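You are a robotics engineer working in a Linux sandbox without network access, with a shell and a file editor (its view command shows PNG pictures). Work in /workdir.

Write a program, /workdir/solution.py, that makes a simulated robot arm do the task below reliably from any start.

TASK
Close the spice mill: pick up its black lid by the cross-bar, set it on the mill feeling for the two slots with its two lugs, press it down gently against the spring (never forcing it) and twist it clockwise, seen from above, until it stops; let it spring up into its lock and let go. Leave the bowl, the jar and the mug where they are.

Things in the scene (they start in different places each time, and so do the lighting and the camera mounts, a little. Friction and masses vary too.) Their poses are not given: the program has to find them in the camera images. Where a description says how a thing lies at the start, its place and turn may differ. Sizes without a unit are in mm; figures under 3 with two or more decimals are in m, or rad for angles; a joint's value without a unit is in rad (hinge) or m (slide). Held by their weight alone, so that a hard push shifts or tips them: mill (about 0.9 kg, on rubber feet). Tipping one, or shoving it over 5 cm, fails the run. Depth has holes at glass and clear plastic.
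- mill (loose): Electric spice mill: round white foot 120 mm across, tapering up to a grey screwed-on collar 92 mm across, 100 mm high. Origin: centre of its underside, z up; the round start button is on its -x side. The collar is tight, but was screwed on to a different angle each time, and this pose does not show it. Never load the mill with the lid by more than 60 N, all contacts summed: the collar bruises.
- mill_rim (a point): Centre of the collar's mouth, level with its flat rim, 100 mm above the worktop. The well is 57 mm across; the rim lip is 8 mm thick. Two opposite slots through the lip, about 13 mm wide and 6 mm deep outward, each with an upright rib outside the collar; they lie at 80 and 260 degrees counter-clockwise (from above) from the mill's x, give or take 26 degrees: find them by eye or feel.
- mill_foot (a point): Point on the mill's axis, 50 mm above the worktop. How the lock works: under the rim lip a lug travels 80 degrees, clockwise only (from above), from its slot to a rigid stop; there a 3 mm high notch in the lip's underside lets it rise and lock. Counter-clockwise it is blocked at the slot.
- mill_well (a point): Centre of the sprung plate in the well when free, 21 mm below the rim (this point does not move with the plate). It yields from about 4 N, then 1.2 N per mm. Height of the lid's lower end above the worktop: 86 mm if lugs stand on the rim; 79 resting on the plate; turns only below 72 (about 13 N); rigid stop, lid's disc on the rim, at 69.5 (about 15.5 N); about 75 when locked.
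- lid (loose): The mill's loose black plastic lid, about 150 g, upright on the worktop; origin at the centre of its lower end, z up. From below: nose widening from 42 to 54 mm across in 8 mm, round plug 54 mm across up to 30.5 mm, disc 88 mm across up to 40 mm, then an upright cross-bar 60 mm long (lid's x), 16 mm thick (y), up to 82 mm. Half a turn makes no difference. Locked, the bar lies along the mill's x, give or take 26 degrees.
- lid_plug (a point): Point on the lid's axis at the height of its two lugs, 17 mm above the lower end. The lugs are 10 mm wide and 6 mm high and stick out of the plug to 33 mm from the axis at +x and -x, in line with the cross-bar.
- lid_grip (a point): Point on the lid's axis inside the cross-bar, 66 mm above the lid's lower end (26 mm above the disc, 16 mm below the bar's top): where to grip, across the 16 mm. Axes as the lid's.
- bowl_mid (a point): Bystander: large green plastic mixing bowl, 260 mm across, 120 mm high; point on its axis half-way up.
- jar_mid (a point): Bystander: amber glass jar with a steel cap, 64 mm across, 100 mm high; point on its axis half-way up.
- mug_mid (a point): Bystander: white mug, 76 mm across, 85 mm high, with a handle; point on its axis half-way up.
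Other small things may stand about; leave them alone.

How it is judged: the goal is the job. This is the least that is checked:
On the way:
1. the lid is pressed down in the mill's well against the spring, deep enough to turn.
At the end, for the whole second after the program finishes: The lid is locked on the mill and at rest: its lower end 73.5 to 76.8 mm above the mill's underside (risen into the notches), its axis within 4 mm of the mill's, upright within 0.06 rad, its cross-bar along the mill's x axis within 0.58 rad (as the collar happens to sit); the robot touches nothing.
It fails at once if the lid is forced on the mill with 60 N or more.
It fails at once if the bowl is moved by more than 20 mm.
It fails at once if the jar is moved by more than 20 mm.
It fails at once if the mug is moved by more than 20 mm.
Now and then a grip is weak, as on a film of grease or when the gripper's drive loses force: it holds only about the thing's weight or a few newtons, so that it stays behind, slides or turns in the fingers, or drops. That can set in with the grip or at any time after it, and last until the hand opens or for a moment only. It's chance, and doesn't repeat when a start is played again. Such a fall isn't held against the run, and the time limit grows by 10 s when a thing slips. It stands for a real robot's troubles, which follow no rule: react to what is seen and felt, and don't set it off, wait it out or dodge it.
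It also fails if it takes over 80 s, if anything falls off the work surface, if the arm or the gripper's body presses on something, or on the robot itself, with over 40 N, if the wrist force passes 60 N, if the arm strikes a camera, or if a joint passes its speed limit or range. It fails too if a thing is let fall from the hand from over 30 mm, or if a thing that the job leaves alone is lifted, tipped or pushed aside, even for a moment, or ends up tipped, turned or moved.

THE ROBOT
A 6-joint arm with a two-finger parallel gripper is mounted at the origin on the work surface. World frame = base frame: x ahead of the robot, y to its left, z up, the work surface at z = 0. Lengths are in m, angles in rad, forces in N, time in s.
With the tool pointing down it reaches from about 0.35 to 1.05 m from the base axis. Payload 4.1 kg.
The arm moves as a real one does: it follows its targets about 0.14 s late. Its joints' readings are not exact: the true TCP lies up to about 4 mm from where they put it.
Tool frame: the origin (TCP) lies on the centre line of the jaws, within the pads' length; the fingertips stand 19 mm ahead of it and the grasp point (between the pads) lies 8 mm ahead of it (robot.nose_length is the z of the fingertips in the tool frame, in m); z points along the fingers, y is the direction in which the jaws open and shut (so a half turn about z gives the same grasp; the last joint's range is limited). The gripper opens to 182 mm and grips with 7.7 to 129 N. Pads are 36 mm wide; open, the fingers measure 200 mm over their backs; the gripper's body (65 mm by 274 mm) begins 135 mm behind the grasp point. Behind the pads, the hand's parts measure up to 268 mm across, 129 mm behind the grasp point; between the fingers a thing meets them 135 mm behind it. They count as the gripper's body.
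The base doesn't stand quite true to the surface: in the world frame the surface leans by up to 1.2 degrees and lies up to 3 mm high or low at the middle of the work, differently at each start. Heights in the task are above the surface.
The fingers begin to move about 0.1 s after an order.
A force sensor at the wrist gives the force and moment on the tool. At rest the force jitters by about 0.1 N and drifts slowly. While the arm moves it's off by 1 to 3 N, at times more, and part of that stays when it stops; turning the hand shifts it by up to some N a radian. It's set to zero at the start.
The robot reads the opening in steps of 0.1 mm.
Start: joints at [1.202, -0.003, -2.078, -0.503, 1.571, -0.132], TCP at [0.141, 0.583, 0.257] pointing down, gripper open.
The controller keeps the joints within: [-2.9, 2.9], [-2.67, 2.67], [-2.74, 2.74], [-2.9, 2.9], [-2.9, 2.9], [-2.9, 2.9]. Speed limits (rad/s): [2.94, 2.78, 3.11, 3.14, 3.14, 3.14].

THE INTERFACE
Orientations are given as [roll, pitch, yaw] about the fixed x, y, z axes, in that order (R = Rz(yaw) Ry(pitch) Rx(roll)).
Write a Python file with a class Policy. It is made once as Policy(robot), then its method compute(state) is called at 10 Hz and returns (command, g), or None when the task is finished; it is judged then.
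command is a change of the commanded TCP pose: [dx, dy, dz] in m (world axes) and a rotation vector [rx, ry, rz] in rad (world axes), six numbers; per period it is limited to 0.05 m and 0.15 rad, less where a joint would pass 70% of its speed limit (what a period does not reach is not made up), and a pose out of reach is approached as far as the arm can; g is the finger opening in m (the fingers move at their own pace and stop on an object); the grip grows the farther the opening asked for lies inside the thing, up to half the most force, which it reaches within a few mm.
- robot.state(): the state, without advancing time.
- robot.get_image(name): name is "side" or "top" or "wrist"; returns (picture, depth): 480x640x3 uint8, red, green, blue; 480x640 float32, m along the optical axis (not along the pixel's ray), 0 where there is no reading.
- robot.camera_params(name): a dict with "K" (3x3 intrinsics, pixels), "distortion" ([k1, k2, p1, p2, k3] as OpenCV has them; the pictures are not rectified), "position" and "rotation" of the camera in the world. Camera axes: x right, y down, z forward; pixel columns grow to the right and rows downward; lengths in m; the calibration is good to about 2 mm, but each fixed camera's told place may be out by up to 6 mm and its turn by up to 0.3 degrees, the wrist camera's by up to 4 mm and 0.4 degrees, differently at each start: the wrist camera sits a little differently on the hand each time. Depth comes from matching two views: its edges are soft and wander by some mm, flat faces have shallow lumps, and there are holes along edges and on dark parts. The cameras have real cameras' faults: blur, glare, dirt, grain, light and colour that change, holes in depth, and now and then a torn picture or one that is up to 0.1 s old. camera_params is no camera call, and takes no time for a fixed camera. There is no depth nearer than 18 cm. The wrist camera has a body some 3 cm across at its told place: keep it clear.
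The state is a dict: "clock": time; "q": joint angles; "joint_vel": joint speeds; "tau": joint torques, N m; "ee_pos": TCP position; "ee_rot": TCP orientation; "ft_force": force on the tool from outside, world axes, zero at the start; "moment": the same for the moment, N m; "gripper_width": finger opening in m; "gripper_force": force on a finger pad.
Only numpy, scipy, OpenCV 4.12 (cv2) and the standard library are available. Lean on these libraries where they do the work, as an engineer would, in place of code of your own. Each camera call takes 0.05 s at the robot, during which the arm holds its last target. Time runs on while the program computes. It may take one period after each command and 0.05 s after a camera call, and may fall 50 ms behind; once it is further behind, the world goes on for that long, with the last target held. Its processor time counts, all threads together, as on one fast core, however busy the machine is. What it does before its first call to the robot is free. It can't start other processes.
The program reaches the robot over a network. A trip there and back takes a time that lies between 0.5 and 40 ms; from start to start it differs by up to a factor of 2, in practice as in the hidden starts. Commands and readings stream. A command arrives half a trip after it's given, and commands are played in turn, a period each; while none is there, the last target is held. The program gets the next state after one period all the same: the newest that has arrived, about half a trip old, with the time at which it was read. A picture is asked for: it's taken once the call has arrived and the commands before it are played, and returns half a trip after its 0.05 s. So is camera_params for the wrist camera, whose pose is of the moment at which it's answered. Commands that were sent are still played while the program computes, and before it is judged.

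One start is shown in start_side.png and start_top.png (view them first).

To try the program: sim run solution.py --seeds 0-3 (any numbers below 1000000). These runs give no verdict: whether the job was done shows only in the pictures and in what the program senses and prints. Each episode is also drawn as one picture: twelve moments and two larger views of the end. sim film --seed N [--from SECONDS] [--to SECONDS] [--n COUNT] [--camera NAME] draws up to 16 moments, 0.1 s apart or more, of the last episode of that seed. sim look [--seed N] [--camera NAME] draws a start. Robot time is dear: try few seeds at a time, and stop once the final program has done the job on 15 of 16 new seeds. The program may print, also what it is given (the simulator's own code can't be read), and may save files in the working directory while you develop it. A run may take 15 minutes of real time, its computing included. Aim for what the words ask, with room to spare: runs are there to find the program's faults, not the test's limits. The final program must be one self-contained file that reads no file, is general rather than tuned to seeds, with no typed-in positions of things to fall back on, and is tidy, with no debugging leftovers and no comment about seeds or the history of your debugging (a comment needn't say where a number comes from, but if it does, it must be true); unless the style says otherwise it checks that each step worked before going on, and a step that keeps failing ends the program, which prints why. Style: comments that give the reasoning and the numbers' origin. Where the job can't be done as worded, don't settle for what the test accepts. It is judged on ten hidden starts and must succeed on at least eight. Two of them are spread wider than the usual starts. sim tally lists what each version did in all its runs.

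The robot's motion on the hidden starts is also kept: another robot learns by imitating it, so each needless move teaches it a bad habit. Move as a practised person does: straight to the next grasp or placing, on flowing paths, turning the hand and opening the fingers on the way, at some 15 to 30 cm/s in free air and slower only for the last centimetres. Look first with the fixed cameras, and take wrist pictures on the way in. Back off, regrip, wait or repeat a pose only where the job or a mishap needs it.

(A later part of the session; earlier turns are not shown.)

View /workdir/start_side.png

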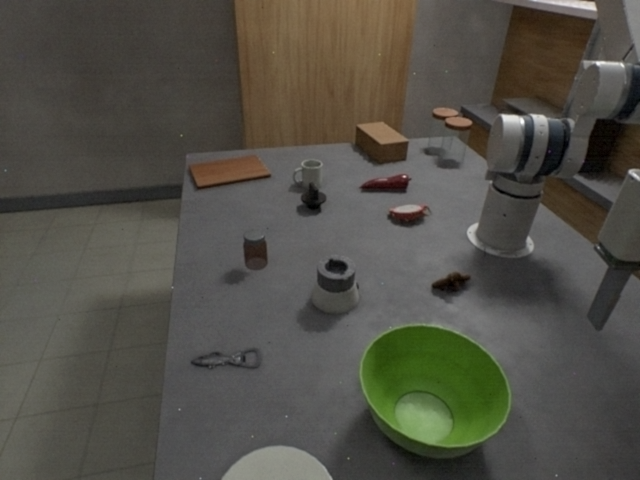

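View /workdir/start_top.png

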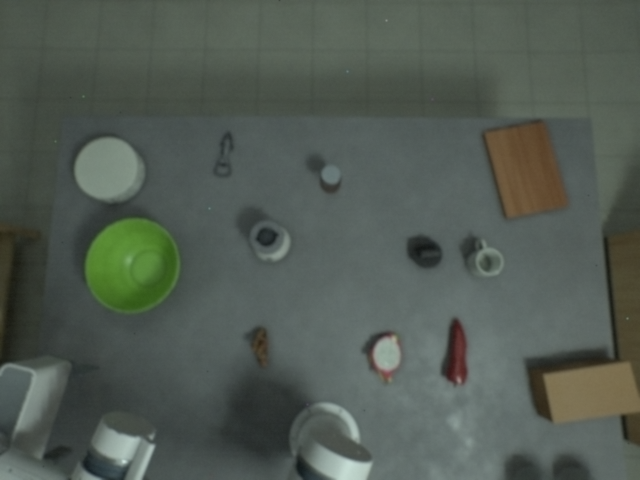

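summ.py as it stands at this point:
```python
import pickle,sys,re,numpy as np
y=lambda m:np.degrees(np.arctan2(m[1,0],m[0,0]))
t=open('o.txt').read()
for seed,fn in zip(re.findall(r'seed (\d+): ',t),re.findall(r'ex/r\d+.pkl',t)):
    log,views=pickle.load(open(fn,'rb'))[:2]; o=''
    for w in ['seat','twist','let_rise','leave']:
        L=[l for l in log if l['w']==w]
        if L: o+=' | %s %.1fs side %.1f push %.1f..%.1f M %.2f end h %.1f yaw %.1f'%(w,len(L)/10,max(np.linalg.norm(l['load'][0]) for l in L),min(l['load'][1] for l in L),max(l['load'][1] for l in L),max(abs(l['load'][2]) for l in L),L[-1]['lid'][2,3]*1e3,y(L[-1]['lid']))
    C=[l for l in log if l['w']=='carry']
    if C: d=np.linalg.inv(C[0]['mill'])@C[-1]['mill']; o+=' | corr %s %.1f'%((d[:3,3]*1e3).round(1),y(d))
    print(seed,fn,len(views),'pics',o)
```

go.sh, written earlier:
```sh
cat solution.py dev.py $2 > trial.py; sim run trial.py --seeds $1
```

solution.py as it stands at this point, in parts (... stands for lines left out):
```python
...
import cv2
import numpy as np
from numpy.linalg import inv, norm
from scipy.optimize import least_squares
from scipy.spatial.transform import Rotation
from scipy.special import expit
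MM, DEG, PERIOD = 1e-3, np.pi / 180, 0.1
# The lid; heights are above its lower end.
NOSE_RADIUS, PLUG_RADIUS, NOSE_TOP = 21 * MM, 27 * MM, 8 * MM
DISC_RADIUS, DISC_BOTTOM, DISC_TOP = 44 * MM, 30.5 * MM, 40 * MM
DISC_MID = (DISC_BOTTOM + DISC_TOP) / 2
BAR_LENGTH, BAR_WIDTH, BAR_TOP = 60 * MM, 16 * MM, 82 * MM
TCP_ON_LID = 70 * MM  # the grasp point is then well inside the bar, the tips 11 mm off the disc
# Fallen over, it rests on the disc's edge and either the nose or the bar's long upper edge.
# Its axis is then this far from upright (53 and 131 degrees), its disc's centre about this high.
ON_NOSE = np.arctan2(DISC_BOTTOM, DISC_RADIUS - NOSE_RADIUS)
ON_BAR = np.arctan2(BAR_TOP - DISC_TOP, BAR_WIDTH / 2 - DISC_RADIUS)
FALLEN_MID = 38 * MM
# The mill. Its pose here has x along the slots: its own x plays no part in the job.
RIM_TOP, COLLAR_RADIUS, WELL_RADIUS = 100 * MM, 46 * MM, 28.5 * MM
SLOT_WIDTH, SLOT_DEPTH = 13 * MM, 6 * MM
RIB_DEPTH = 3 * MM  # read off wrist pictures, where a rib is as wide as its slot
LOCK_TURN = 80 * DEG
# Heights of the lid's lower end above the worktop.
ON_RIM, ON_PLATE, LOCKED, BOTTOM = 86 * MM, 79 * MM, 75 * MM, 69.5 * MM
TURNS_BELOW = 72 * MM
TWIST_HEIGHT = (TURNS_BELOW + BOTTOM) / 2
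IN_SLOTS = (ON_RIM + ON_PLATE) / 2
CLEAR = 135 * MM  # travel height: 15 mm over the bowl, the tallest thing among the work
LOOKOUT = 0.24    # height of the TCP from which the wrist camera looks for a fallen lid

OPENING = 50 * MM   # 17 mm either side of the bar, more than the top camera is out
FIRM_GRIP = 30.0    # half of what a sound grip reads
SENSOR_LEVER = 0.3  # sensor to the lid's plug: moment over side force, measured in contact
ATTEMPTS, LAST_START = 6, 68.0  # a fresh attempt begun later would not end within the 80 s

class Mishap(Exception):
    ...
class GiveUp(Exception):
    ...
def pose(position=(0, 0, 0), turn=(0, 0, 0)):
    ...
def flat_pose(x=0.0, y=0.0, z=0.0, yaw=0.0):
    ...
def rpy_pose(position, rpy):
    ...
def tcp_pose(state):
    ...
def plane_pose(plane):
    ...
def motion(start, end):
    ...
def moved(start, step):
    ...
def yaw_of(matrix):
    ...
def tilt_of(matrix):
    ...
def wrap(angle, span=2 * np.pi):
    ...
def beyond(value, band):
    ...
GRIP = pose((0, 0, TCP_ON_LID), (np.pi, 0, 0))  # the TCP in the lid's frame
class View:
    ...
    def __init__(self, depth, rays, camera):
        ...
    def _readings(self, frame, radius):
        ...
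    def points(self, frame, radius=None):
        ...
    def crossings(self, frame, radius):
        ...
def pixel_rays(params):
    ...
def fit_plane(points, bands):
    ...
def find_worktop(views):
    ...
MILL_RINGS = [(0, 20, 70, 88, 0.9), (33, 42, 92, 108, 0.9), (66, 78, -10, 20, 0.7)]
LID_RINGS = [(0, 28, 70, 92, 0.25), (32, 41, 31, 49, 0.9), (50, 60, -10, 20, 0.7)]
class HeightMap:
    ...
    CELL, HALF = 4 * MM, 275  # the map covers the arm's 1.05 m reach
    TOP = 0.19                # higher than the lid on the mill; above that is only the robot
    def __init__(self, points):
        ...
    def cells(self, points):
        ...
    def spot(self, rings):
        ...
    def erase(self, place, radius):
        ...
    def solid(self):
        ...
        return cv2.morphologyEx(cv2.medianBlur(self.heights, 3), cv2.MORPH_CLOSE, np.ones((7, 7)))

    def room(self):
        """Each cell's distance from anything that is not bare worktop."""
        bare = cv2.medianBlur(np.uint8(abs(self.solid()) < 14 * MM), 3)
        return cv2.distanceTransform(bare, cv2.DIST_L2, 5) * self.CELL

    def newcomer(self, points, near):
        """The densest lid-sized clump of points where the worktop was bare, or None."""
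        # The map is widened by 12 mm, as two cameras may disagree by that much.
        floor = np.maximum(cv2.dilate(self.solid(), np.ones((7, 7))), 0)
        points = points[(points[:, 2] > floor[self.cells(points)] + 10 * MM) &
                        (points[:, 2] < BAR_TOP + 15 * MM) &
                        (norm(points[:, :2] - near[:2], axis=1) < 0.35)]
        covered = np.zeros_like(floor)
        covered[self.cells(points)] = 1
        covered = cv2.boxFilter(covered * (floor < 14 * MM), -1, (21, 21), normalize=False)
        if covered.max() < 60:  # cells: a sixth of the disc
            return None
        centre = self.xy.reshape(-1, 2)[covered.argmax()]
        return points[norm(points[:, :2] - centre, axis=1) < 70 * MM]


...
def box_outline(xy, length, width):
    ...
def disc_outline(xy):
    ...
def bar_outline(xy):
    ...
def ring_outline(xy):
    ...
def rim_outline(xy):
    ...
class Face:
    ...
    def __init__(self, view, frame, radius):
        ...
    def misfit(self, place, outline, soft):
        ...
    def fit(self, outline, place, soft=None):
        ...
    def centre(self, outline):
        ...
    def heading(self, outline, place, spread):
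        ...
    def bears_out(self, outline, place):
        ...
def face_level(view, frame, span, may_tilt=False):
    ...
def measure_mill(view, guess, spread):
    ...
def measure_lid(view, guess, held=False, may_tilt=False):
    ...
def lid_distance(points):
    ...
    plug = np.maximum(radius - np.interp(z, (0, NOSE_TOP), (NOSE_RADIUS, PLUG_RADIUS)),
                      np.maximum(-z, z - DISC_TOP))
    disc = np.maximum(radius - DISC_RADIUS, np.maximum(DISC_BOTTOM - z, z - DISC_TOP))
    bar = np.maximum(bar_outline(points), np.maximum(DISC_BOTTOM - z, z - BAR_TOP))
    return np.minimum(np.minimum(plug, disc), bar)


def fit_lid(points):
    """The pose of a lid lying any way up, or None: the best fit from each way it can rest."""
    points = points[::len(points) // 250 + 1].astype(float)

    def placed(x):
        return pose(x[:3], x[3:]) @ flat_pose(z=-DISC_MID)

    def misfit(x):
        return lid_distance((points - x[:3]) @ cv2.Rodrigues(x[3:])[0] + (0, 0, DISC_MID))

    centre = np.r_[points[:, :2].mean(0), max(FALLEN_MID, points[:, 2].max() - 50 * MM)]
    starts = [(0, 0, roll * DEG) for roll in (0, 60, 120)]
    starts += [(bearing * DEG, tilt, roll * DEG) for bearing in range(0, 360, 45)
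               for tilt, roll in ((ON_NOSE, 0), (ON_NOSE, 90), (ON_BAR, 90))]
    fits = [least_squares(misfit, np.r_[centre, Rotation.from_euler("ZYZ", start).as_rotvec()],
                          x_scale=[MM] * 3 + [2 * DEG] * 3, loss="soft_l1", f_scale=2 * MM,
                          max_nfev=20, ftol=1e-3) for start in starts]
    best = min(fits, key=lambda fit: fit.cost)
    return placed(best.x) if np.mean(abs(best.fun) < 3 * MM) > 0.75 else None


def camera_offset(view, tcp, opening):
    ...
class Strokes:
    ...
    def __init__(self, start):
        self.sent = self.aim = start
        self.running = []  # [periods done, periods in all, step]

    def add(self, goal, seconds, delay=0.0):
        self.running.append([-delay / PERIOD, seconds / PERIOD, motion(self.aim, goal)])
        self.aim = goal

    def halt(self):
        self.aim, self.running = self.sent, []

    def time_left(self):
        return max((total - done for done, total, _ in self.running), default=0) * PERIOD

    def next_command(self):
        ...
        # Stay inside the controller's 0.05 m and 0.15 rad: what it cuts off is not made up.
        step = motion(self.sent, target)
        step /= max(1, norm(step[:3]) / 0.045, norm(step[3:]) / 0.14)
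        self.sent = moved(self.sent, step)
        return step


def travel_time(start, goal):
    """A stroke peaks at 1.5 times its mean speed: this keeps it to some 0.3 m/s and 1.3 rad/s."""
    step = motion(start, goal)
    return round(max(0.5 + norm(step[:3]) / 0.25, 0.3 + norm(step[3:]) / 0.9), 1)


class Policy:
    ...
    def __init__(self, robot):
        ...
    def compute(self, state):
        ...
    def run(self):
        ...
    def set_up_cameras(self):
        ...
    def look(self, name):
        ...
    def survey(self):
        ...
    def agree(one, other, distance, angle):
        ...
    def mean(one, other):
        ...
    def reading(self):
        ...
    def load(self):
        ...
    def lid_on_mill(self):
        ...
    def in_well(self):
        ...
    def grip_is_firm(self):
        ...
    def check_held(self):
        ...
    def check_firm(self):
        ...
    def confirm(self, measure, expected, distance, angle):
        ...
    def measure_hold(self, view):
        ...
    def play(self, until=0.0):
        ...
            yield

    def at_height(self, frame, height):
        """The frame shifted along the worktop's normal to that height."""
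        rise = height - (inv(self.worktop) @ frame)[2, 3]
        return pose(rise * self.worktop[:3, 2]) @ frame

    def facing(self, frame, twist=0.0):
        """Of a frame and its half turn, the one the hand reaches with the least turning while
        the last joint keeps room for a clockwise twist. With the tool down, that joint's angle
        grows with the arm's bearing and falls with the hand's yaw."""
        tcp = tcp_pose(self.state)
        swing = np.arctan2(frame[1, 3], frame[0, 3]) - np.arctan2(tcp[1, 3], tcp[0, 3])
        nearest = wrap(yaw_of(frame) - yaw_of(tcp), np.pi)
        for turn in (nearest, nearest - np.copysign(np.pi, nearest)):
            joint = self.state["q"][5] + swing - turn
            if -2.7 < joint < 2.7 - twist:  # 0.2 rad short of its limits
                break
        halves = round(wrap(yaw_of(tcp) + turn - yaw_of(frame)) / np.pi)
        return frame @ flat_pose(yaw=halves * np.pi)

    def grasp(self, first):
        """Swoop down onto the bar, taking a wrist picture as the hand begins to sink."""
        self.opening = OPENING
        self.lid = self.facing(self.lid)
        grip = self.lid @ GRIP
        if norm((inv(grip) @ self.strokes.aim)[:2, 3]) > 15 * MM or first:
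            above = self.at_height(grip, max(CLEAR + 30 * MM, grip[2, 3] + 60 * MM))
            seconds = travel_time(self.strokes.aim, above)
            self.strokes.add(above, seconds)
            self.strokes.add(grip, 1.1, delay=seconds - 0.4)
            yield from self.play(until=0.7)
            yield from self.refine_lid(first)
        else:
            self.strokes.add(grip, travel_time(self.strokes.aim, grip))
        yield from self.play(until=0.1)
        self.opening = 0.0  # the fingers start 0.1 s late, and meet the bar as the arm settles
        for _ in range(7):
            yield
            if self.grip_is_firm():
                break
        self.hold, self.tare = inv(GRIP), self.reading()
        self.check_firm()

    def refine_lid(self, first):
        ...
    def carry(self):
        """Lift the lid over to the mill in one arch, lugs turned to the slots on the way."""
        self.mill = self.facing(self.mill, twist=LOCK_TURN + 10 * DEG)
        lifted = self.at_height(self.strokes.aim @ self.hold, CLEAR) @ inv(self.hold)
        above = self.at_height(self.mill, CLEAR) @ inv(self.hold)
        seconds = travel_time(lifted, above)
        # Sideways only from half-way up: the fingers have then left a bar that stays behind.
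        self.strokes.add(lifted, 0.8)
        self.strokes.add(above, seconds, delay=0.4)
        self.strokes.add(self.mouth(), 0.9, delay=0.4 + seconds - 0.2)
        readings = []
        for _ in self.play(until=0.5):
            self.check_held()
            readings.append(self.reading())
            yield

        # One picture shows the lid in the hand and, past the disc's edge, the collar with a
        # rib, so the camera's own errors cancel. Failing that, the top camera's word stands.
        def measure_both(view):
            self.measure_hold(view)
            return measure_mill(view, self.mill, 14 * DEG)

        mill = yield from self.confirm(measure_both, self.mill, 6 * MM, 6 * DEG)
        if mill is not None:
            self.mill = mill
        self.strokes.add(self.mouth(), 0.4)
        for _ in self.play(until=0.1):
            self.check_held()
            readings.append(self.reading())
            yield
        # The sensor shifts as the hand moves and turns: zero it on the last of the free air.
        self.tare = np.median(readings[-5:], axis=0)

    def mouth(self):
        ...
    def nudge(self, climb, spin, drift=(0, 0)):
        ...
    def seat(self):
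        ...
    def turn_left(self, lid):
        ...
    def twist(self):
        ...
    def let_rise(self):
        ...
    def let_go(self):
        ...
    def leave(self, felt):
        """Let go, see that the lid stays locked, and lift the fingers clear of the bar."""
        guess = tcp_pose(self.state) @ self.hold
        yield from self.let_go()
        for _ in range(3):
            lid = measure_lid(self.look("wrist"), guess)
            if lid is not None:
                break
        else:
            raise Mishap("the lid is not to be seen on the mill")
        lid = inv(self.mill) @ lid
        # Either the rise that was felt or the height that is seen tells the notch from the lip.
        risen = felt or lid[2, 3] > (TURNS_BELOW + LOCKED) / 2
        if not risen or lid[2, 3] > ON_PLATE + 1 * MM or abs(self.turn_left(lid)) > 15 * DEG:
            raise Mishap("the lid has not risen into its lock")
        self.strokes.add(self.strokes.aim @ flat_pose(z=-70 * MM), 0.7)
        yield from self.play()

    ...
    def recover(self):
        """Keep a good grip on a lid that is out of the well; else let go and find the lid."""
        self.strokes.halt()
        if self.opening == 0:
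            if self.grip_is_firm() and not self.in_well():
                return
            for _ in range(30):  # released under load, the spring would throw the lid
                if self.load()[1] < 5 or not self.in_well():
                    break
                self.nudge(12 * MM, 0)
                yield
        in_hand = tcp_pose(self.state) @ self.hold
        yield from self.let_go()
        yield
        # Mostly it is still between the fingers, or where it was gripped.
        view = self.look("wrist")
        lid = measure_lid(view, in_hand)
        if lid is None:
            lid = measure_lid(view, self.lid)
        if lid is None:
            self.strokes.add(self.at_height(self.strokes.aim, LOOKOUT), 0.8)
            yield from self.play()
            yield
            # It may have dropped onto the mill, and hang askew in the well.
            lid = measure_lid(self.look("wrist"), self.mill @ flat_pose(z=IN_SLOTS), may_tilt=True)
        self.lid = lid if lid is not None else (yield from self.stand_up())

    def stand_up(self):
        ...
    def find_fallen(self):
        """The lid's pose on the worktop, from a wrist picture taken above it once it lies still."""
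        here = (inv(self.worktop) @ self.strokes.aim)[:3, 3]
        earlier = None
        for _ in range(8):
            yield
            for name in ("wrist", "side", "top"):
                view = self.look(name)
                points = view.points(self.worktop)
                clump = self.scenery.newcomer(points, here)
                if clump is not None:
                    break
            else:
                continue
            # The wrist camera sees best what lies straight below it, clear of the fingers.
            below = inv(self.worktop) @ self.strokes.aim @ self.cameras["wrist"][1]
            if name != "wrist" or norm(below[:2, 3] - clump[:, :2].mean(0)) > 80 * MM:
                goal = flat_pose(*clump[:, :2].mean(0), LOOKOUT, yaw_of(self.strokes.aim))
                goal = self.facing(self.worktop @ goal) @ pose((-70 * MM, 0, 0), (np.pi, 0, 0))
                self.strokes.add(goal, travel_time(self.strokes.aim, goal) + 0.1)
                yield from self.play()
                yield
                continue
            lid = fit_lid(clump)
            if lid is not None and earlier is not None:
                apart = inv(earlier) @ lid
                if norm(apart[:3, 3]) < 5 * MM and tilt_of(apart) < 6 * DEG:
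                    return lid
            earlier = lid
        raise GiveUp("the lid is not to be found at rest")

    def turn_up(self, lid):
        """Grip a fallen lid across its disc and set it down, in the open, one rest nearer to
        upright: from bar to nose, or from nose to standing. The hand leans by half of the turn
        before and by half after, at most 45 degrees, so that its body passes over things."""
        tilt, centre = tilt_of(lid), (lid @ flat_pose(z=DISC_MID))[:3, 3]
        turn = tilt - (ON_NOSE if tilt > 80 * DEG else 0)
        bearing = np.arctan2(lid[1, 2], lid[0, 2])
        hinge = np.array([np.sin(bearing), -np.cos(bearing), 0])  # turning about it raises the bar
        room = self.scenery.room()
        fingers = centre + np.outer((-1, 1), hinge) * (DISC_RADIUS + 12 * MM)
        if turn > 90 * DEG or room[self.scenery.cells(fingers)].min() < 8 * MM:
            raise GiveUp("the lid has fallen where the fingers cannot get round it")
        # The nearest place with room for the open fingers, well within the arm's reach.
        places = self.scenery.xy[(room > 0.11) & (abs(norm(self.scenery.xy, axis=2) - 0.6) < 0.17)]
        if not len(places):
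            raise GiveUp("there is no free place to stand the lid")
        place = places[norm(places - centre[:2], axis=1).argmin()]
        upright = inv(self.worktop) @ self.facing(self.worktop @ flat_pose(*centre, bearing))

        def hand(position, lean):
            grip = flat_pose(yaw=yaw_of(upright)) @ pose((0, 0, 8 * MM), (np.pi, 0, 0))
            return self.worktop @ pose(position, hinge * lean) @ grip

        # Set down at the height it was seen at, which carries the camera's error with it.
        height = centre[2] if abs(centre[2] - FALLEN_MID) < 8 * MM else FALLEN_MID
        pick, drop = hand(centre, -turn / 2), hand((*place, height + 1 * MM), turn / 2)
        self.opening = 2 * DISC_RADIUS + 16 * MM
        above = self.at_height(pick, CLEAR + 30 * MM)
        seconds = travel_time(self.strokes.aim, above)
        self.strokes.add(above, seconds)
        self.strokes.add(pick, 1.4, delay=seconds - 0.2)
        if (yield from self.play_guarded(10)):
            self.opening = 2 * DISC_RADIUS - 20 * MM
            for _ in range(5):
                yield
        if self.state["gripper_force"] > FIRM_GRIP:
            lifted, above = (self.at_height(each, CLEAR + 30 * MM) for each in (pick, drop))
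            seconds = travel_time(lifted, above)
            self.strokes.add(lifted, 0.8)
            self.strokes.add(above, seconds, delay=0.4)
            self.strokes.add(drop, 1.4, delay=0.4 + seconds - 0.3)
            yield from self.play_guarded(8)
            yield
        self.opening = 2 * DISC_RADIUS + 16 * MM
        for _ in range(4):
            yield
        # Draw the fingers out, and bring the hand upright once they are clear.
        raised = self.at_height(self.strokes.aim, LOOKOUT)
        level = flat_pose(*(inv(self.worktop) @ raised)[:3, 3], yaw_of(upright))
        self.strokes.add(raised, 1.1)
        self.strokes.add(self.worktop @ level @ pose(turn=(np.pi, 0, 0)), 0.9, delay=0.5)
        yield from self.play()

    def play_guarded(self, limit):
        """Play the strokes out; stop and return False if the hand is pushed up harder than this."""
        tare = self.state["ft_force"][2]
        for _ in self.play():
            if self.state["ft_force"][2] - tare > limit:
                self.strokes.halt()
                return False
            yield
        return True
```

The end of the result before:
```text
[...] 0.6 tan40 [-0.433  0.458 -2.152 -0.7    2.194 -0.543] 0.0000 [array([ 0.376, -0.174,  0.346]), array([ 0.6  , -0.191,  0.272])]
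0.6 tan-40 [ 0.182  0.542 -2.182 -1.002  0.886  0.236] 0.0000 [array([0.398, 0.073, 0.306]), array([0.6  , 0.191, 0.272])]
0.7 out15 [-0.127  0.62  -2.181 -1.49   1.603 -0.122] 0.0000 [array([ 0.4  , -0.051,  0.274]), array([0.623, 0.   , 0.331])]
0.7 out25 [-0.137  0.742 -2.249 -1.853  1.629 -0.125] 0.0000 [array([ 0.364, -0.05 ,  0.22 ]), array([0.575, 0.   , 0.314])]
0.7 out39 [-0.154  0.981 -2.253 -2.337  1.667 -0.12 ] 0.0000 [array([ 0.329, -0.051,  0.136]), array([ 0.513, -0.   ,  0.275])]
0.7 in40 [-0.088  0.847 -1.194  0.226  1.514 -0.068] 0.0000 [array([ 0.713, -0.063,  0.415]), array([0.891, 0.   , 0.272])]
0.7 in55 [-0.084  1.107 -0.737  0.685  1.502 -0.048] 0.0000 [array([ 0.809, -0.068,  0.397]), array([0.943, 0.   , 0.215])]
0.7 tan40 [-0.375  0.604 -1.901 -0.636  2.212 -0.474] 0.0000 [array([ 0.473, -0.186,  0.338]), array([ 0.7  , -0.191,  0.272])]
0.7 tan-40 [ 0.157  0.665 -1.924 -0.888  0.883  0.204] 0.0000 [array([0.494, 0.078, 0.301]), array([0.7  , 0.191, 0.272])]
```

```bash
cd /workdir; python3 - <<'E'
exec(open('ed.py').read())
rep('''# Its axis is then this far from upright (53 and 131 degrees), its disc's centre about this high.''','''# Its axis is then this far from upright: 53 and 131 degrees.''')
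rep("FALLEN_MID = 38 * MM\n","")
rep("max(FALLEN_MID, points[:, 2].max() - 50 * MM)]","resting_height(ON_NOSE)]")
rep('''def fit_lid(''','''def resting_height(tilt):
    """Height of the disc's centre when the lid touches the worktop at this tilt."""
    corners = ((NOSE_RADIUS, 0), (DISC_RADIUS, DISC_BOTTOM), (DISC_RADIUS, DISC_TOP),
               (BAR_WIDTH / 2, BAR_TOP))
    return max(radius * np.sin(tilt) + (DISC_MID - z) * np.cos(tilt) for radius, z in corners)


def fit_lid(''')
between("    def room(","    def newcomer",'''    def room(self, blocked):
        """Each cell's distance from the nearest blocked one."""
        return cv2.distanceTransform(cv2.medianBlur(np.uint8(~blocked), 3), cv2.DIST_L2, 5) * self.CELL

''')
rep('''    def halt(self):''','''    def travel(self, goal, delay=0.0):
        """Add a straight move through free air; returns the time from now at which it ends."""
        start, step = self.aim[:2, 3], motion(self.aim, goal)
        # A stroke peaks at 1.5 times its mean speed: this keeps it to some 0.3 m/s and 1.3 rad/s.
        seconds = round(max(0.5 + norm(step[:3]) / 0.25, 0.3 + norm(step[3:]) / 0.9), 1)
        self.add(goal, seconds, delay)
        # The arm's reach ends 0.35 m from the base: bow a path that would cut near it outward.
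        middle = start + step[:2] / 2
        bow = min(0.42, norm(start), norm(goal[:2, 3])) - norm(middle)
        if bow > 0:
            self.add(pose((*(bow * middle / norm(middle)), 0)) @ goal, seconds / 2, delay)
            self.add(goal, seconds / 2, delay + seconds / 2)
        return delay + seconds

    def halt(self):''')
between("def travel_time","class Policy","")
between("    def facing(","    def grasp(",'''    def facing(self, frame, twist=0.0, spare=0.2):
        """Of a frame and its half turn, the one the hand reaches with the least turning while
        the last joint has room for a clockwise twist and some to spare. With the tool down,
        that joint's angle grows with the arm's bearing and falls with the hand's yaw."""
        tcp = tcp_pose(self.state)
        swing = np.arctan2(frame[1, 3], frame[0, 3]) - np.arctan2(tcp[1, 3], tcp[0, 3])
        nearest = wrap(yaw_of(frame) - yaw_of(tcp), np.pi)

        def excess(turn):
            joint = self.state["q"][5] + swing - turn
            return max(abs(joint), abs(joint + twist), 2.9 - spare)

        turn = min((nearest, nearest - np.copysign(np.pi, nearest)), key=excess)
        halves = round(wrap(yaw_of(tcp) + turn - yaw_of(frame)) / np.pi)
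        return frame @ flat_pose(yaw=halves * np.pi)

    def settle(self):
        """Let the arm come to rest. If it fell short of its commands, go on from where it is."""
        for _ in range(3):
            yield
        error = motion(self.strokes.aim, tcp_pose(self.state))
        if norm(error[:3]) > 12 * MM or norm(error[3:]) > 3 * DEG:
            self.strokes = Strokes(tcp_pose(self.state))

''')
rep('''            seconds = travel_time(self.strokes.aim, above)
            self.strokes.add(above, seconds)
            self.strokes.add(grip, 1.1, delay=seconds - 0.4)''','''            self.strokes.add(grip, 1.1, delay=self.strokes.travel(above) - 0.4)''')
rep("self.strokes.add(grip, travel_time(self.strokes.aim, grip))","self.strokes.travel(grip)")
rep('''        seconds = travel_time(lifted, above)
        # Sideways''','''        # Sideways''')
rep('''        self.strokes.add(above, seconds, delay=0.4)
        self.strokes.add(self.mouth(), 0.9, delay=0.4 + seconds - 0.2)''','''        self.strokes.add(self.mouth(), 0.9, delay=self.strokes.travel(above, delay=0.4) - 0.2)''')
rep('''                self.strokes.add(goal, travel_time(self.strokes.aim, goal) + 0.1)
                yield from self.play()
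                yield
''','''                self.strokes.travel(goal)
                yield from self.play()
                yield from self.settle()
''')
rep('''        yield from self.let_go()
        yield
        # Mostly''','''        yield from self.let_go()
        yield from self.settle()
        # Mostly''')
between("    def turn_up(","    def play_guarded",'''    def plan_turn(self, lid):
        """The TCP's poses for gripping a fallen lid across its disc and for setting it down in
        the open, turned up by at most 55 degrees: enough to tip it from its bar onto its nose,
        or from its nose to upright. The hand leans 13 degrees before and 42 after, at which its
        body passes over all but the bowl. Leaning the fingers away from the base folds the
        elbow to its limit, so the larger lean is made towards the base or sideways."""
        tilt, centre = tilt_of(lid), (lid @ flat_pose(z=DISC_MID))[:3, 3]
        bearing = np.arctan2(lid[1, 2], lid[0, 2])  # where the bar points

        def hinge(bearing):  # turning about it raises the bar
            return np.array([np.sin(bearing), -np.cos(bearing), 0])

        heights = self.scenery.solid()
        room = self.scenery.room(abs(heights) > 14 * MM)
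        fingers = centre + np.outer((-1, 1), hinge(bearing)) * (DISC_RADIUS + 12 * MM)
        if room[self.scenery.cells(fingers)].min() < 8 * MM:
            raise GiveUp("the lid has fallen where the fingers cannot get round it")
        # The open fingers need 0.1 m around the place, the leaning hand's body 0.2 m.
        reach = norm(self.scenery.xy, axis=2)
        places = self.scenery.xy[(room > 0.1) & (reach > 0.48) & (reach < 0.72) &
                                 (self.scenery.room(heights > RIM_TOP + 8 * MM) > 0.2)]
        if not len(places):
            raise GiveUp("there is no free place to stand the lid")
        place = places[norm(places - centre[:2], axis=1).argmin()]
        off_outward = wrap(bearing - np.arctan2(place[1], place[0]))
        swivel = np.copysign(max(100 * DEG - abs(off_outward), 0), off_outward)
        cramped = norm(centre[:2]) < 0.48 and abs(off_outward) > 120 * DEG
        before = 0 if cramped else 13 * DEG
        after = min(42 * DEG, tilt - before)
        # Set it down at the height it was seen at, which carries the camera's error with it.
        error = np.clip(centre[2] - resting_height(tilt), -6 * MM, 6 * MM)
        height = resting_height(tilt - before - after) + error + 1 * MM
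        yaw = yaw_of(self.facing(flat_pose(*centre, bearing), twist=-swivel, spare=0.7))

        def hand(position, lean, swivel):
            grip = flat_pose(yaw=yaw + swivel) @ pose((0, 0, 8 * MM), (np.pi, 0, 0))
            return self.worktop @ pose(position, hinge(bearing + swivel) * lean) @ grip

        return hand(centre, -before, 0), hand((*place, height), after, swivel)

    def turn_up(self, lid):
        """Turn a fallen lid one rest nearer to upright; the next look shows how that went."""
        pick, drop = self.plan_turn(lid)
        self.opening = 2 * DISC_RADIUS + 16 * MM
        self.strokes.add(pick, 1.4, delay=self.strokes.travel(self.at_height(pick, HOVER)) - 0.2)
        if (yield from self.play_guarded(10)):
            self.opening = 2 * DISC_RADIUS - 20 * MM
            for _ in range(5):
                yield
        if self.state["gripper_force"] > FIRM_GRIP:
            self.strokes.add(self.at_height(pick, HOVER), 0.8)
            arrival = self.strokes.travel(self.at_height(drop, HOVER), delay=0.4)
            self.strokes.add(drop, 1.5, delay=arrival - 0.3)
            yield from self.play_guarded(8)
            yield
        self.opening = 2 * DISC_RADIUS + 16 * MM
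        for _ in range(4):
            yield
        # Draw the fingers out, and bring the hand upright once they are clear.
        raised = self.at_height(self.strokes.aim, LOOKOUT)
        level = Rotation.align_vectors(-self.worktop[:3, 2], raised[:3, 2])[0].as_rotvec()
        self.strokes.add(raised, 1.1)
        self.strokes.travel(moved(raised, np.r_[0, 0, 0, level]), delay=0.5)
        yield from self.play()
        yield from self.settle()

''')
rep("max(CLEAR + 30 * MM, grip[2, 3] + 60 * MM)","max(HOVER, grip[2, 3] + 60 * MM)")
rep("LOOKOUT = 0.24 ","HOVER = 165 * MM  # the same for the TCP, which the fingertips lead by 19 mm\nLOOKOUT = 0.24 ")
save()
E
grep -n travel_time solution.py; bash go.sh 7-8 inj_drop.py | tee o.txt; python3 summ.py
```

```text
seed 7: ran (43.93 s, 1.38 s of it while the program computed)
  peaks (forces smoothed over 0.04 s; joint_speed as a share of its limit): {'wrist_N': 12.44, 'joint_speed': 0.55}
  printed:
    At 6.7 s: the lid has slipped out of the hand.
    t 10.9 turn_up [507. -26.  40.] 130 163
    t 20.7 turn_up [519. -28.  42.] 52 155
    felt True hold [ 0.7  0.  73.5] tilt 0.0
    seen [-0.1 -0.6 75.2] -81.4
    The lid is locked.
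    ex/r17451.pkl
seed 8: ran (10.99 s, 0.56 s of it while the program computed)
  peaks (forces smoothed over 0.04 s; joint_speed as a share of its limit): {'wrist_N': 3.52, 'joint_speed': 0.45}
  printed:
    At 5.9 s: the lid has slipped out of the hand.
    t 9.4 turn_up [677.   2.  36.] 131 40
    Giving up: the lid has fallen where the fingers cannot get round it.
    ex/r17452.pkl
seed 7 drawn, picture: /workdir/pics/film_23_7.png
seed 8 drawn, picture: /workdir/pics/film_23_8.png
2 run
7 ex/r17451.pkl 17 pics  | seat 2.0s side 2.5 push -0.6..12.1 M 0.03 end h 72.0 yaw 0.0 | twist 2.3s side 2.5 push 12.9..14.5 M 0.05 end h 70.6 yaw -80.8 | let_rise 1.2s side 7.0 push 9.8..13.6 M 0.35 end h 73.6 yaw -81.8 | leave 0.9s side 3.6 push 0.3..9.2 M 0.06 end h 134.2 yaw -81.4 | corr [ 3.3 -3.7 -0.1] -1.1
8 ex/r17452.pkl 9 pics  | corr [-0.  0.  0.] -0.0
```

View /workdir/pics/film_23_7.png

View /workdir/pics/film_23_8.png

```bash
cd /workdir; cat > t8.py <<'E'
from solution import *
import pickle,sys
o=[]
for fn in sys.argv[1:]:
    log,views,W,M,PP=pickle.load(open(fn,'rb'))
    v=views[0];S=HeightMap(View(v[2][1],pixel_rays(PP['top']),v[3]).points(W)); S.erase((inv(W)@views[3][5])[:3,3],.059)
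    h=S.solid(); o.append(np.hstack([np.uint8(np.clip(x,0,255))[::-1,::-1][30:230,120:430] for x in (S.room(abs(h)>.014)*2000,(h+.01)*5000)]))
cv2.imwrite('a.png',cv2.resize(np.vstack(o),None,fx=2,fy=2))
E
python3 t8.py ex/r17451.pkl ex/r17452.pkl ex/r14206.pkl
```

View /workdir/a.png

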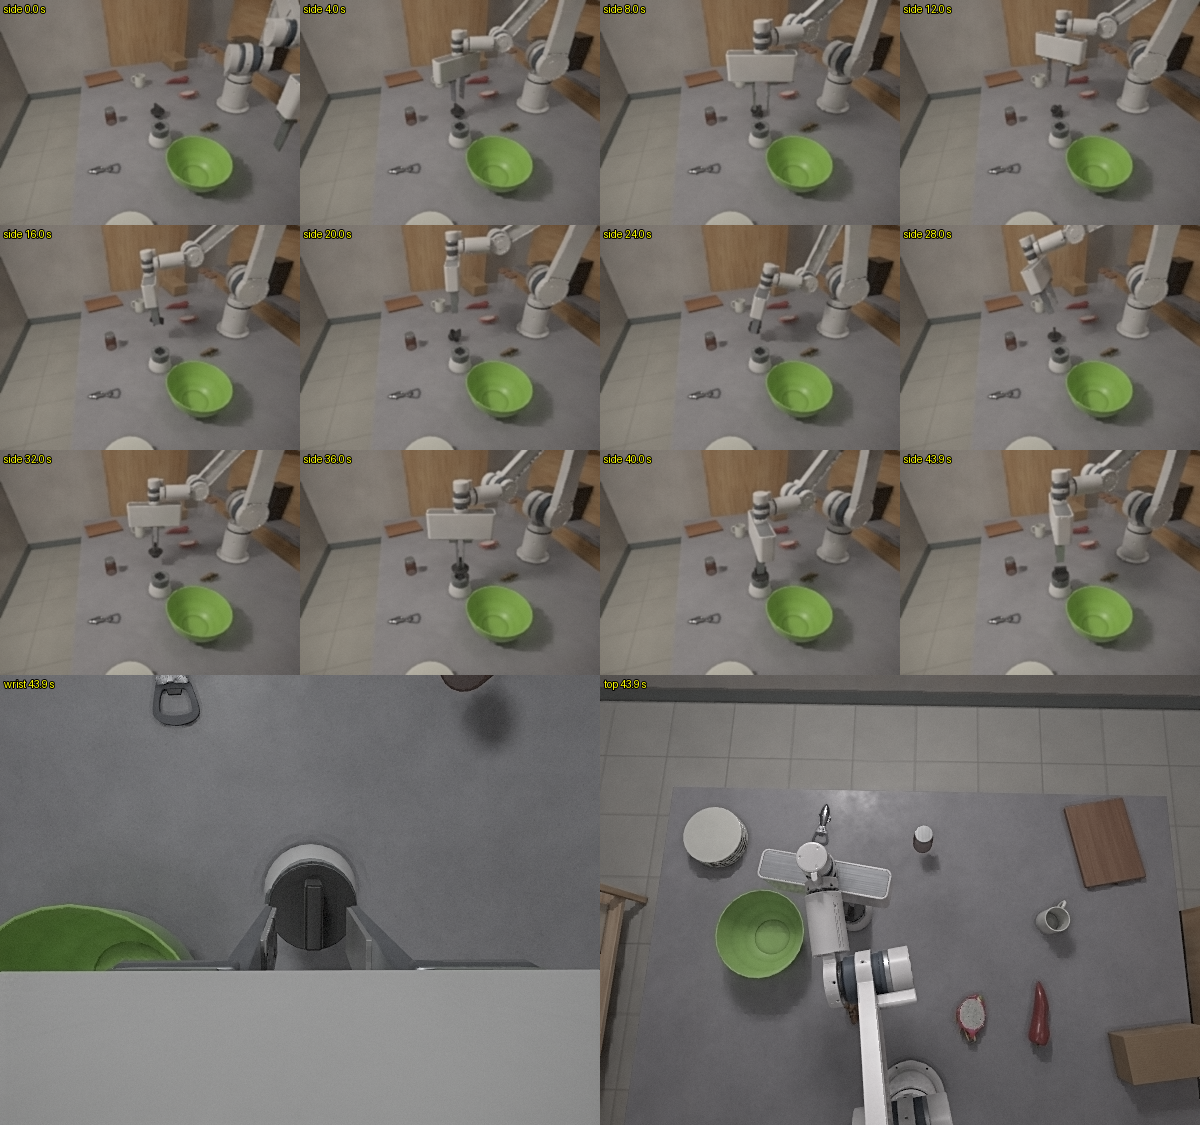

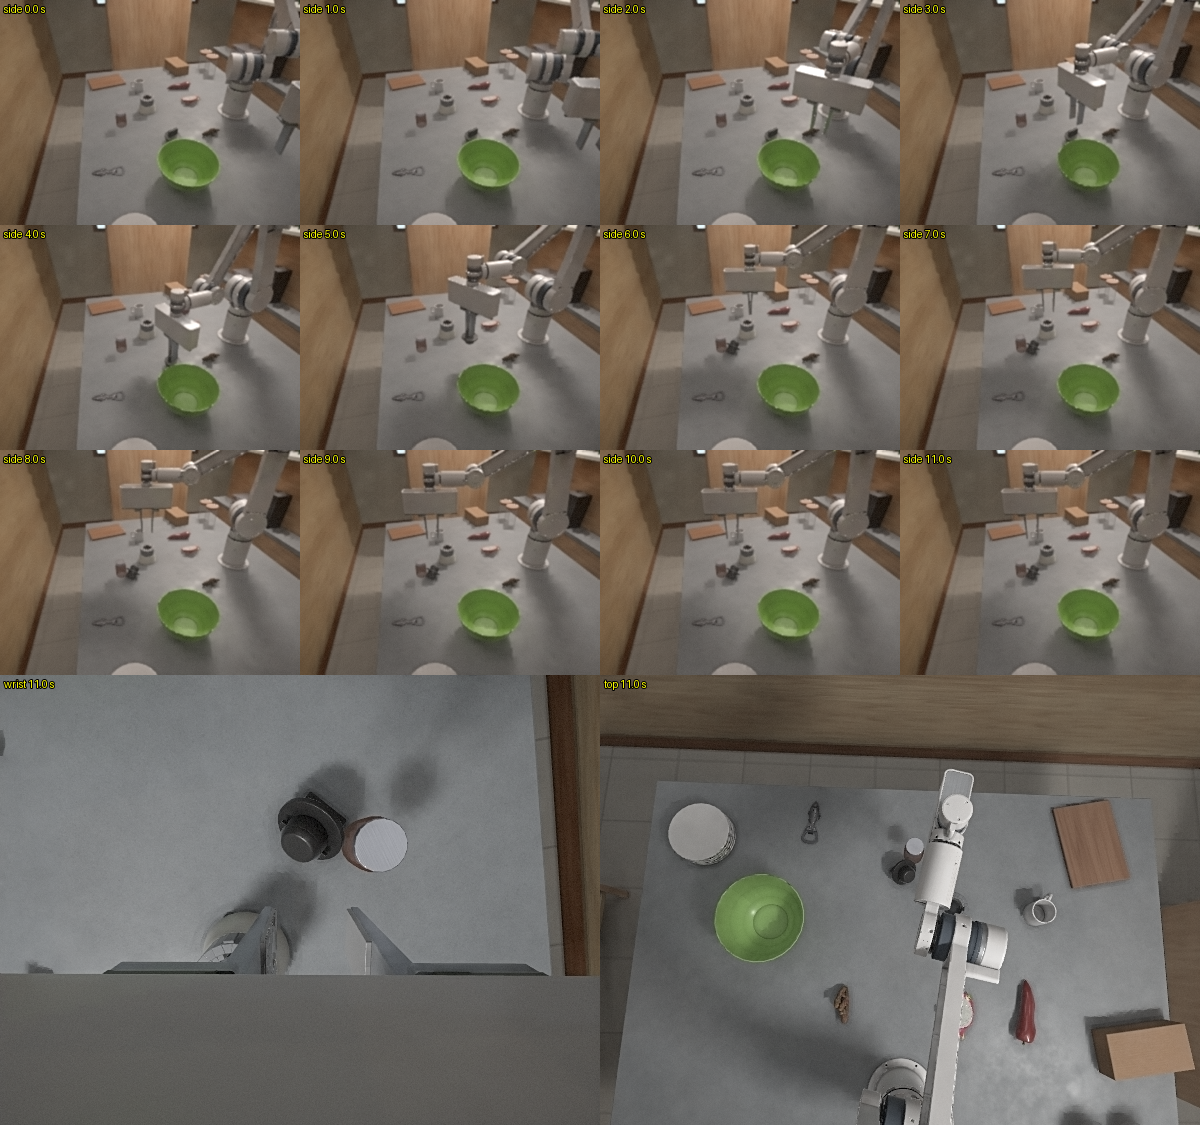

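```text
Traceback (most recent call last):
  File "/workdir/t8.py", line 6, in <module>
    v=views[0];S=HeightMap(View(v[2][1],pixel_rays(PP['top']),v[3]).points(W)); S.erase((inv(W)@views[3][5])[:3,3],.059)
                                                                                         ~~~~~~^~~~~~~~~~~~
ValueError: matmul: Input operand 1 does not have enough dimensions (has 0, gufunc core with signature (n?,k),(k,m?)->(n?,m?) requires 1)
```

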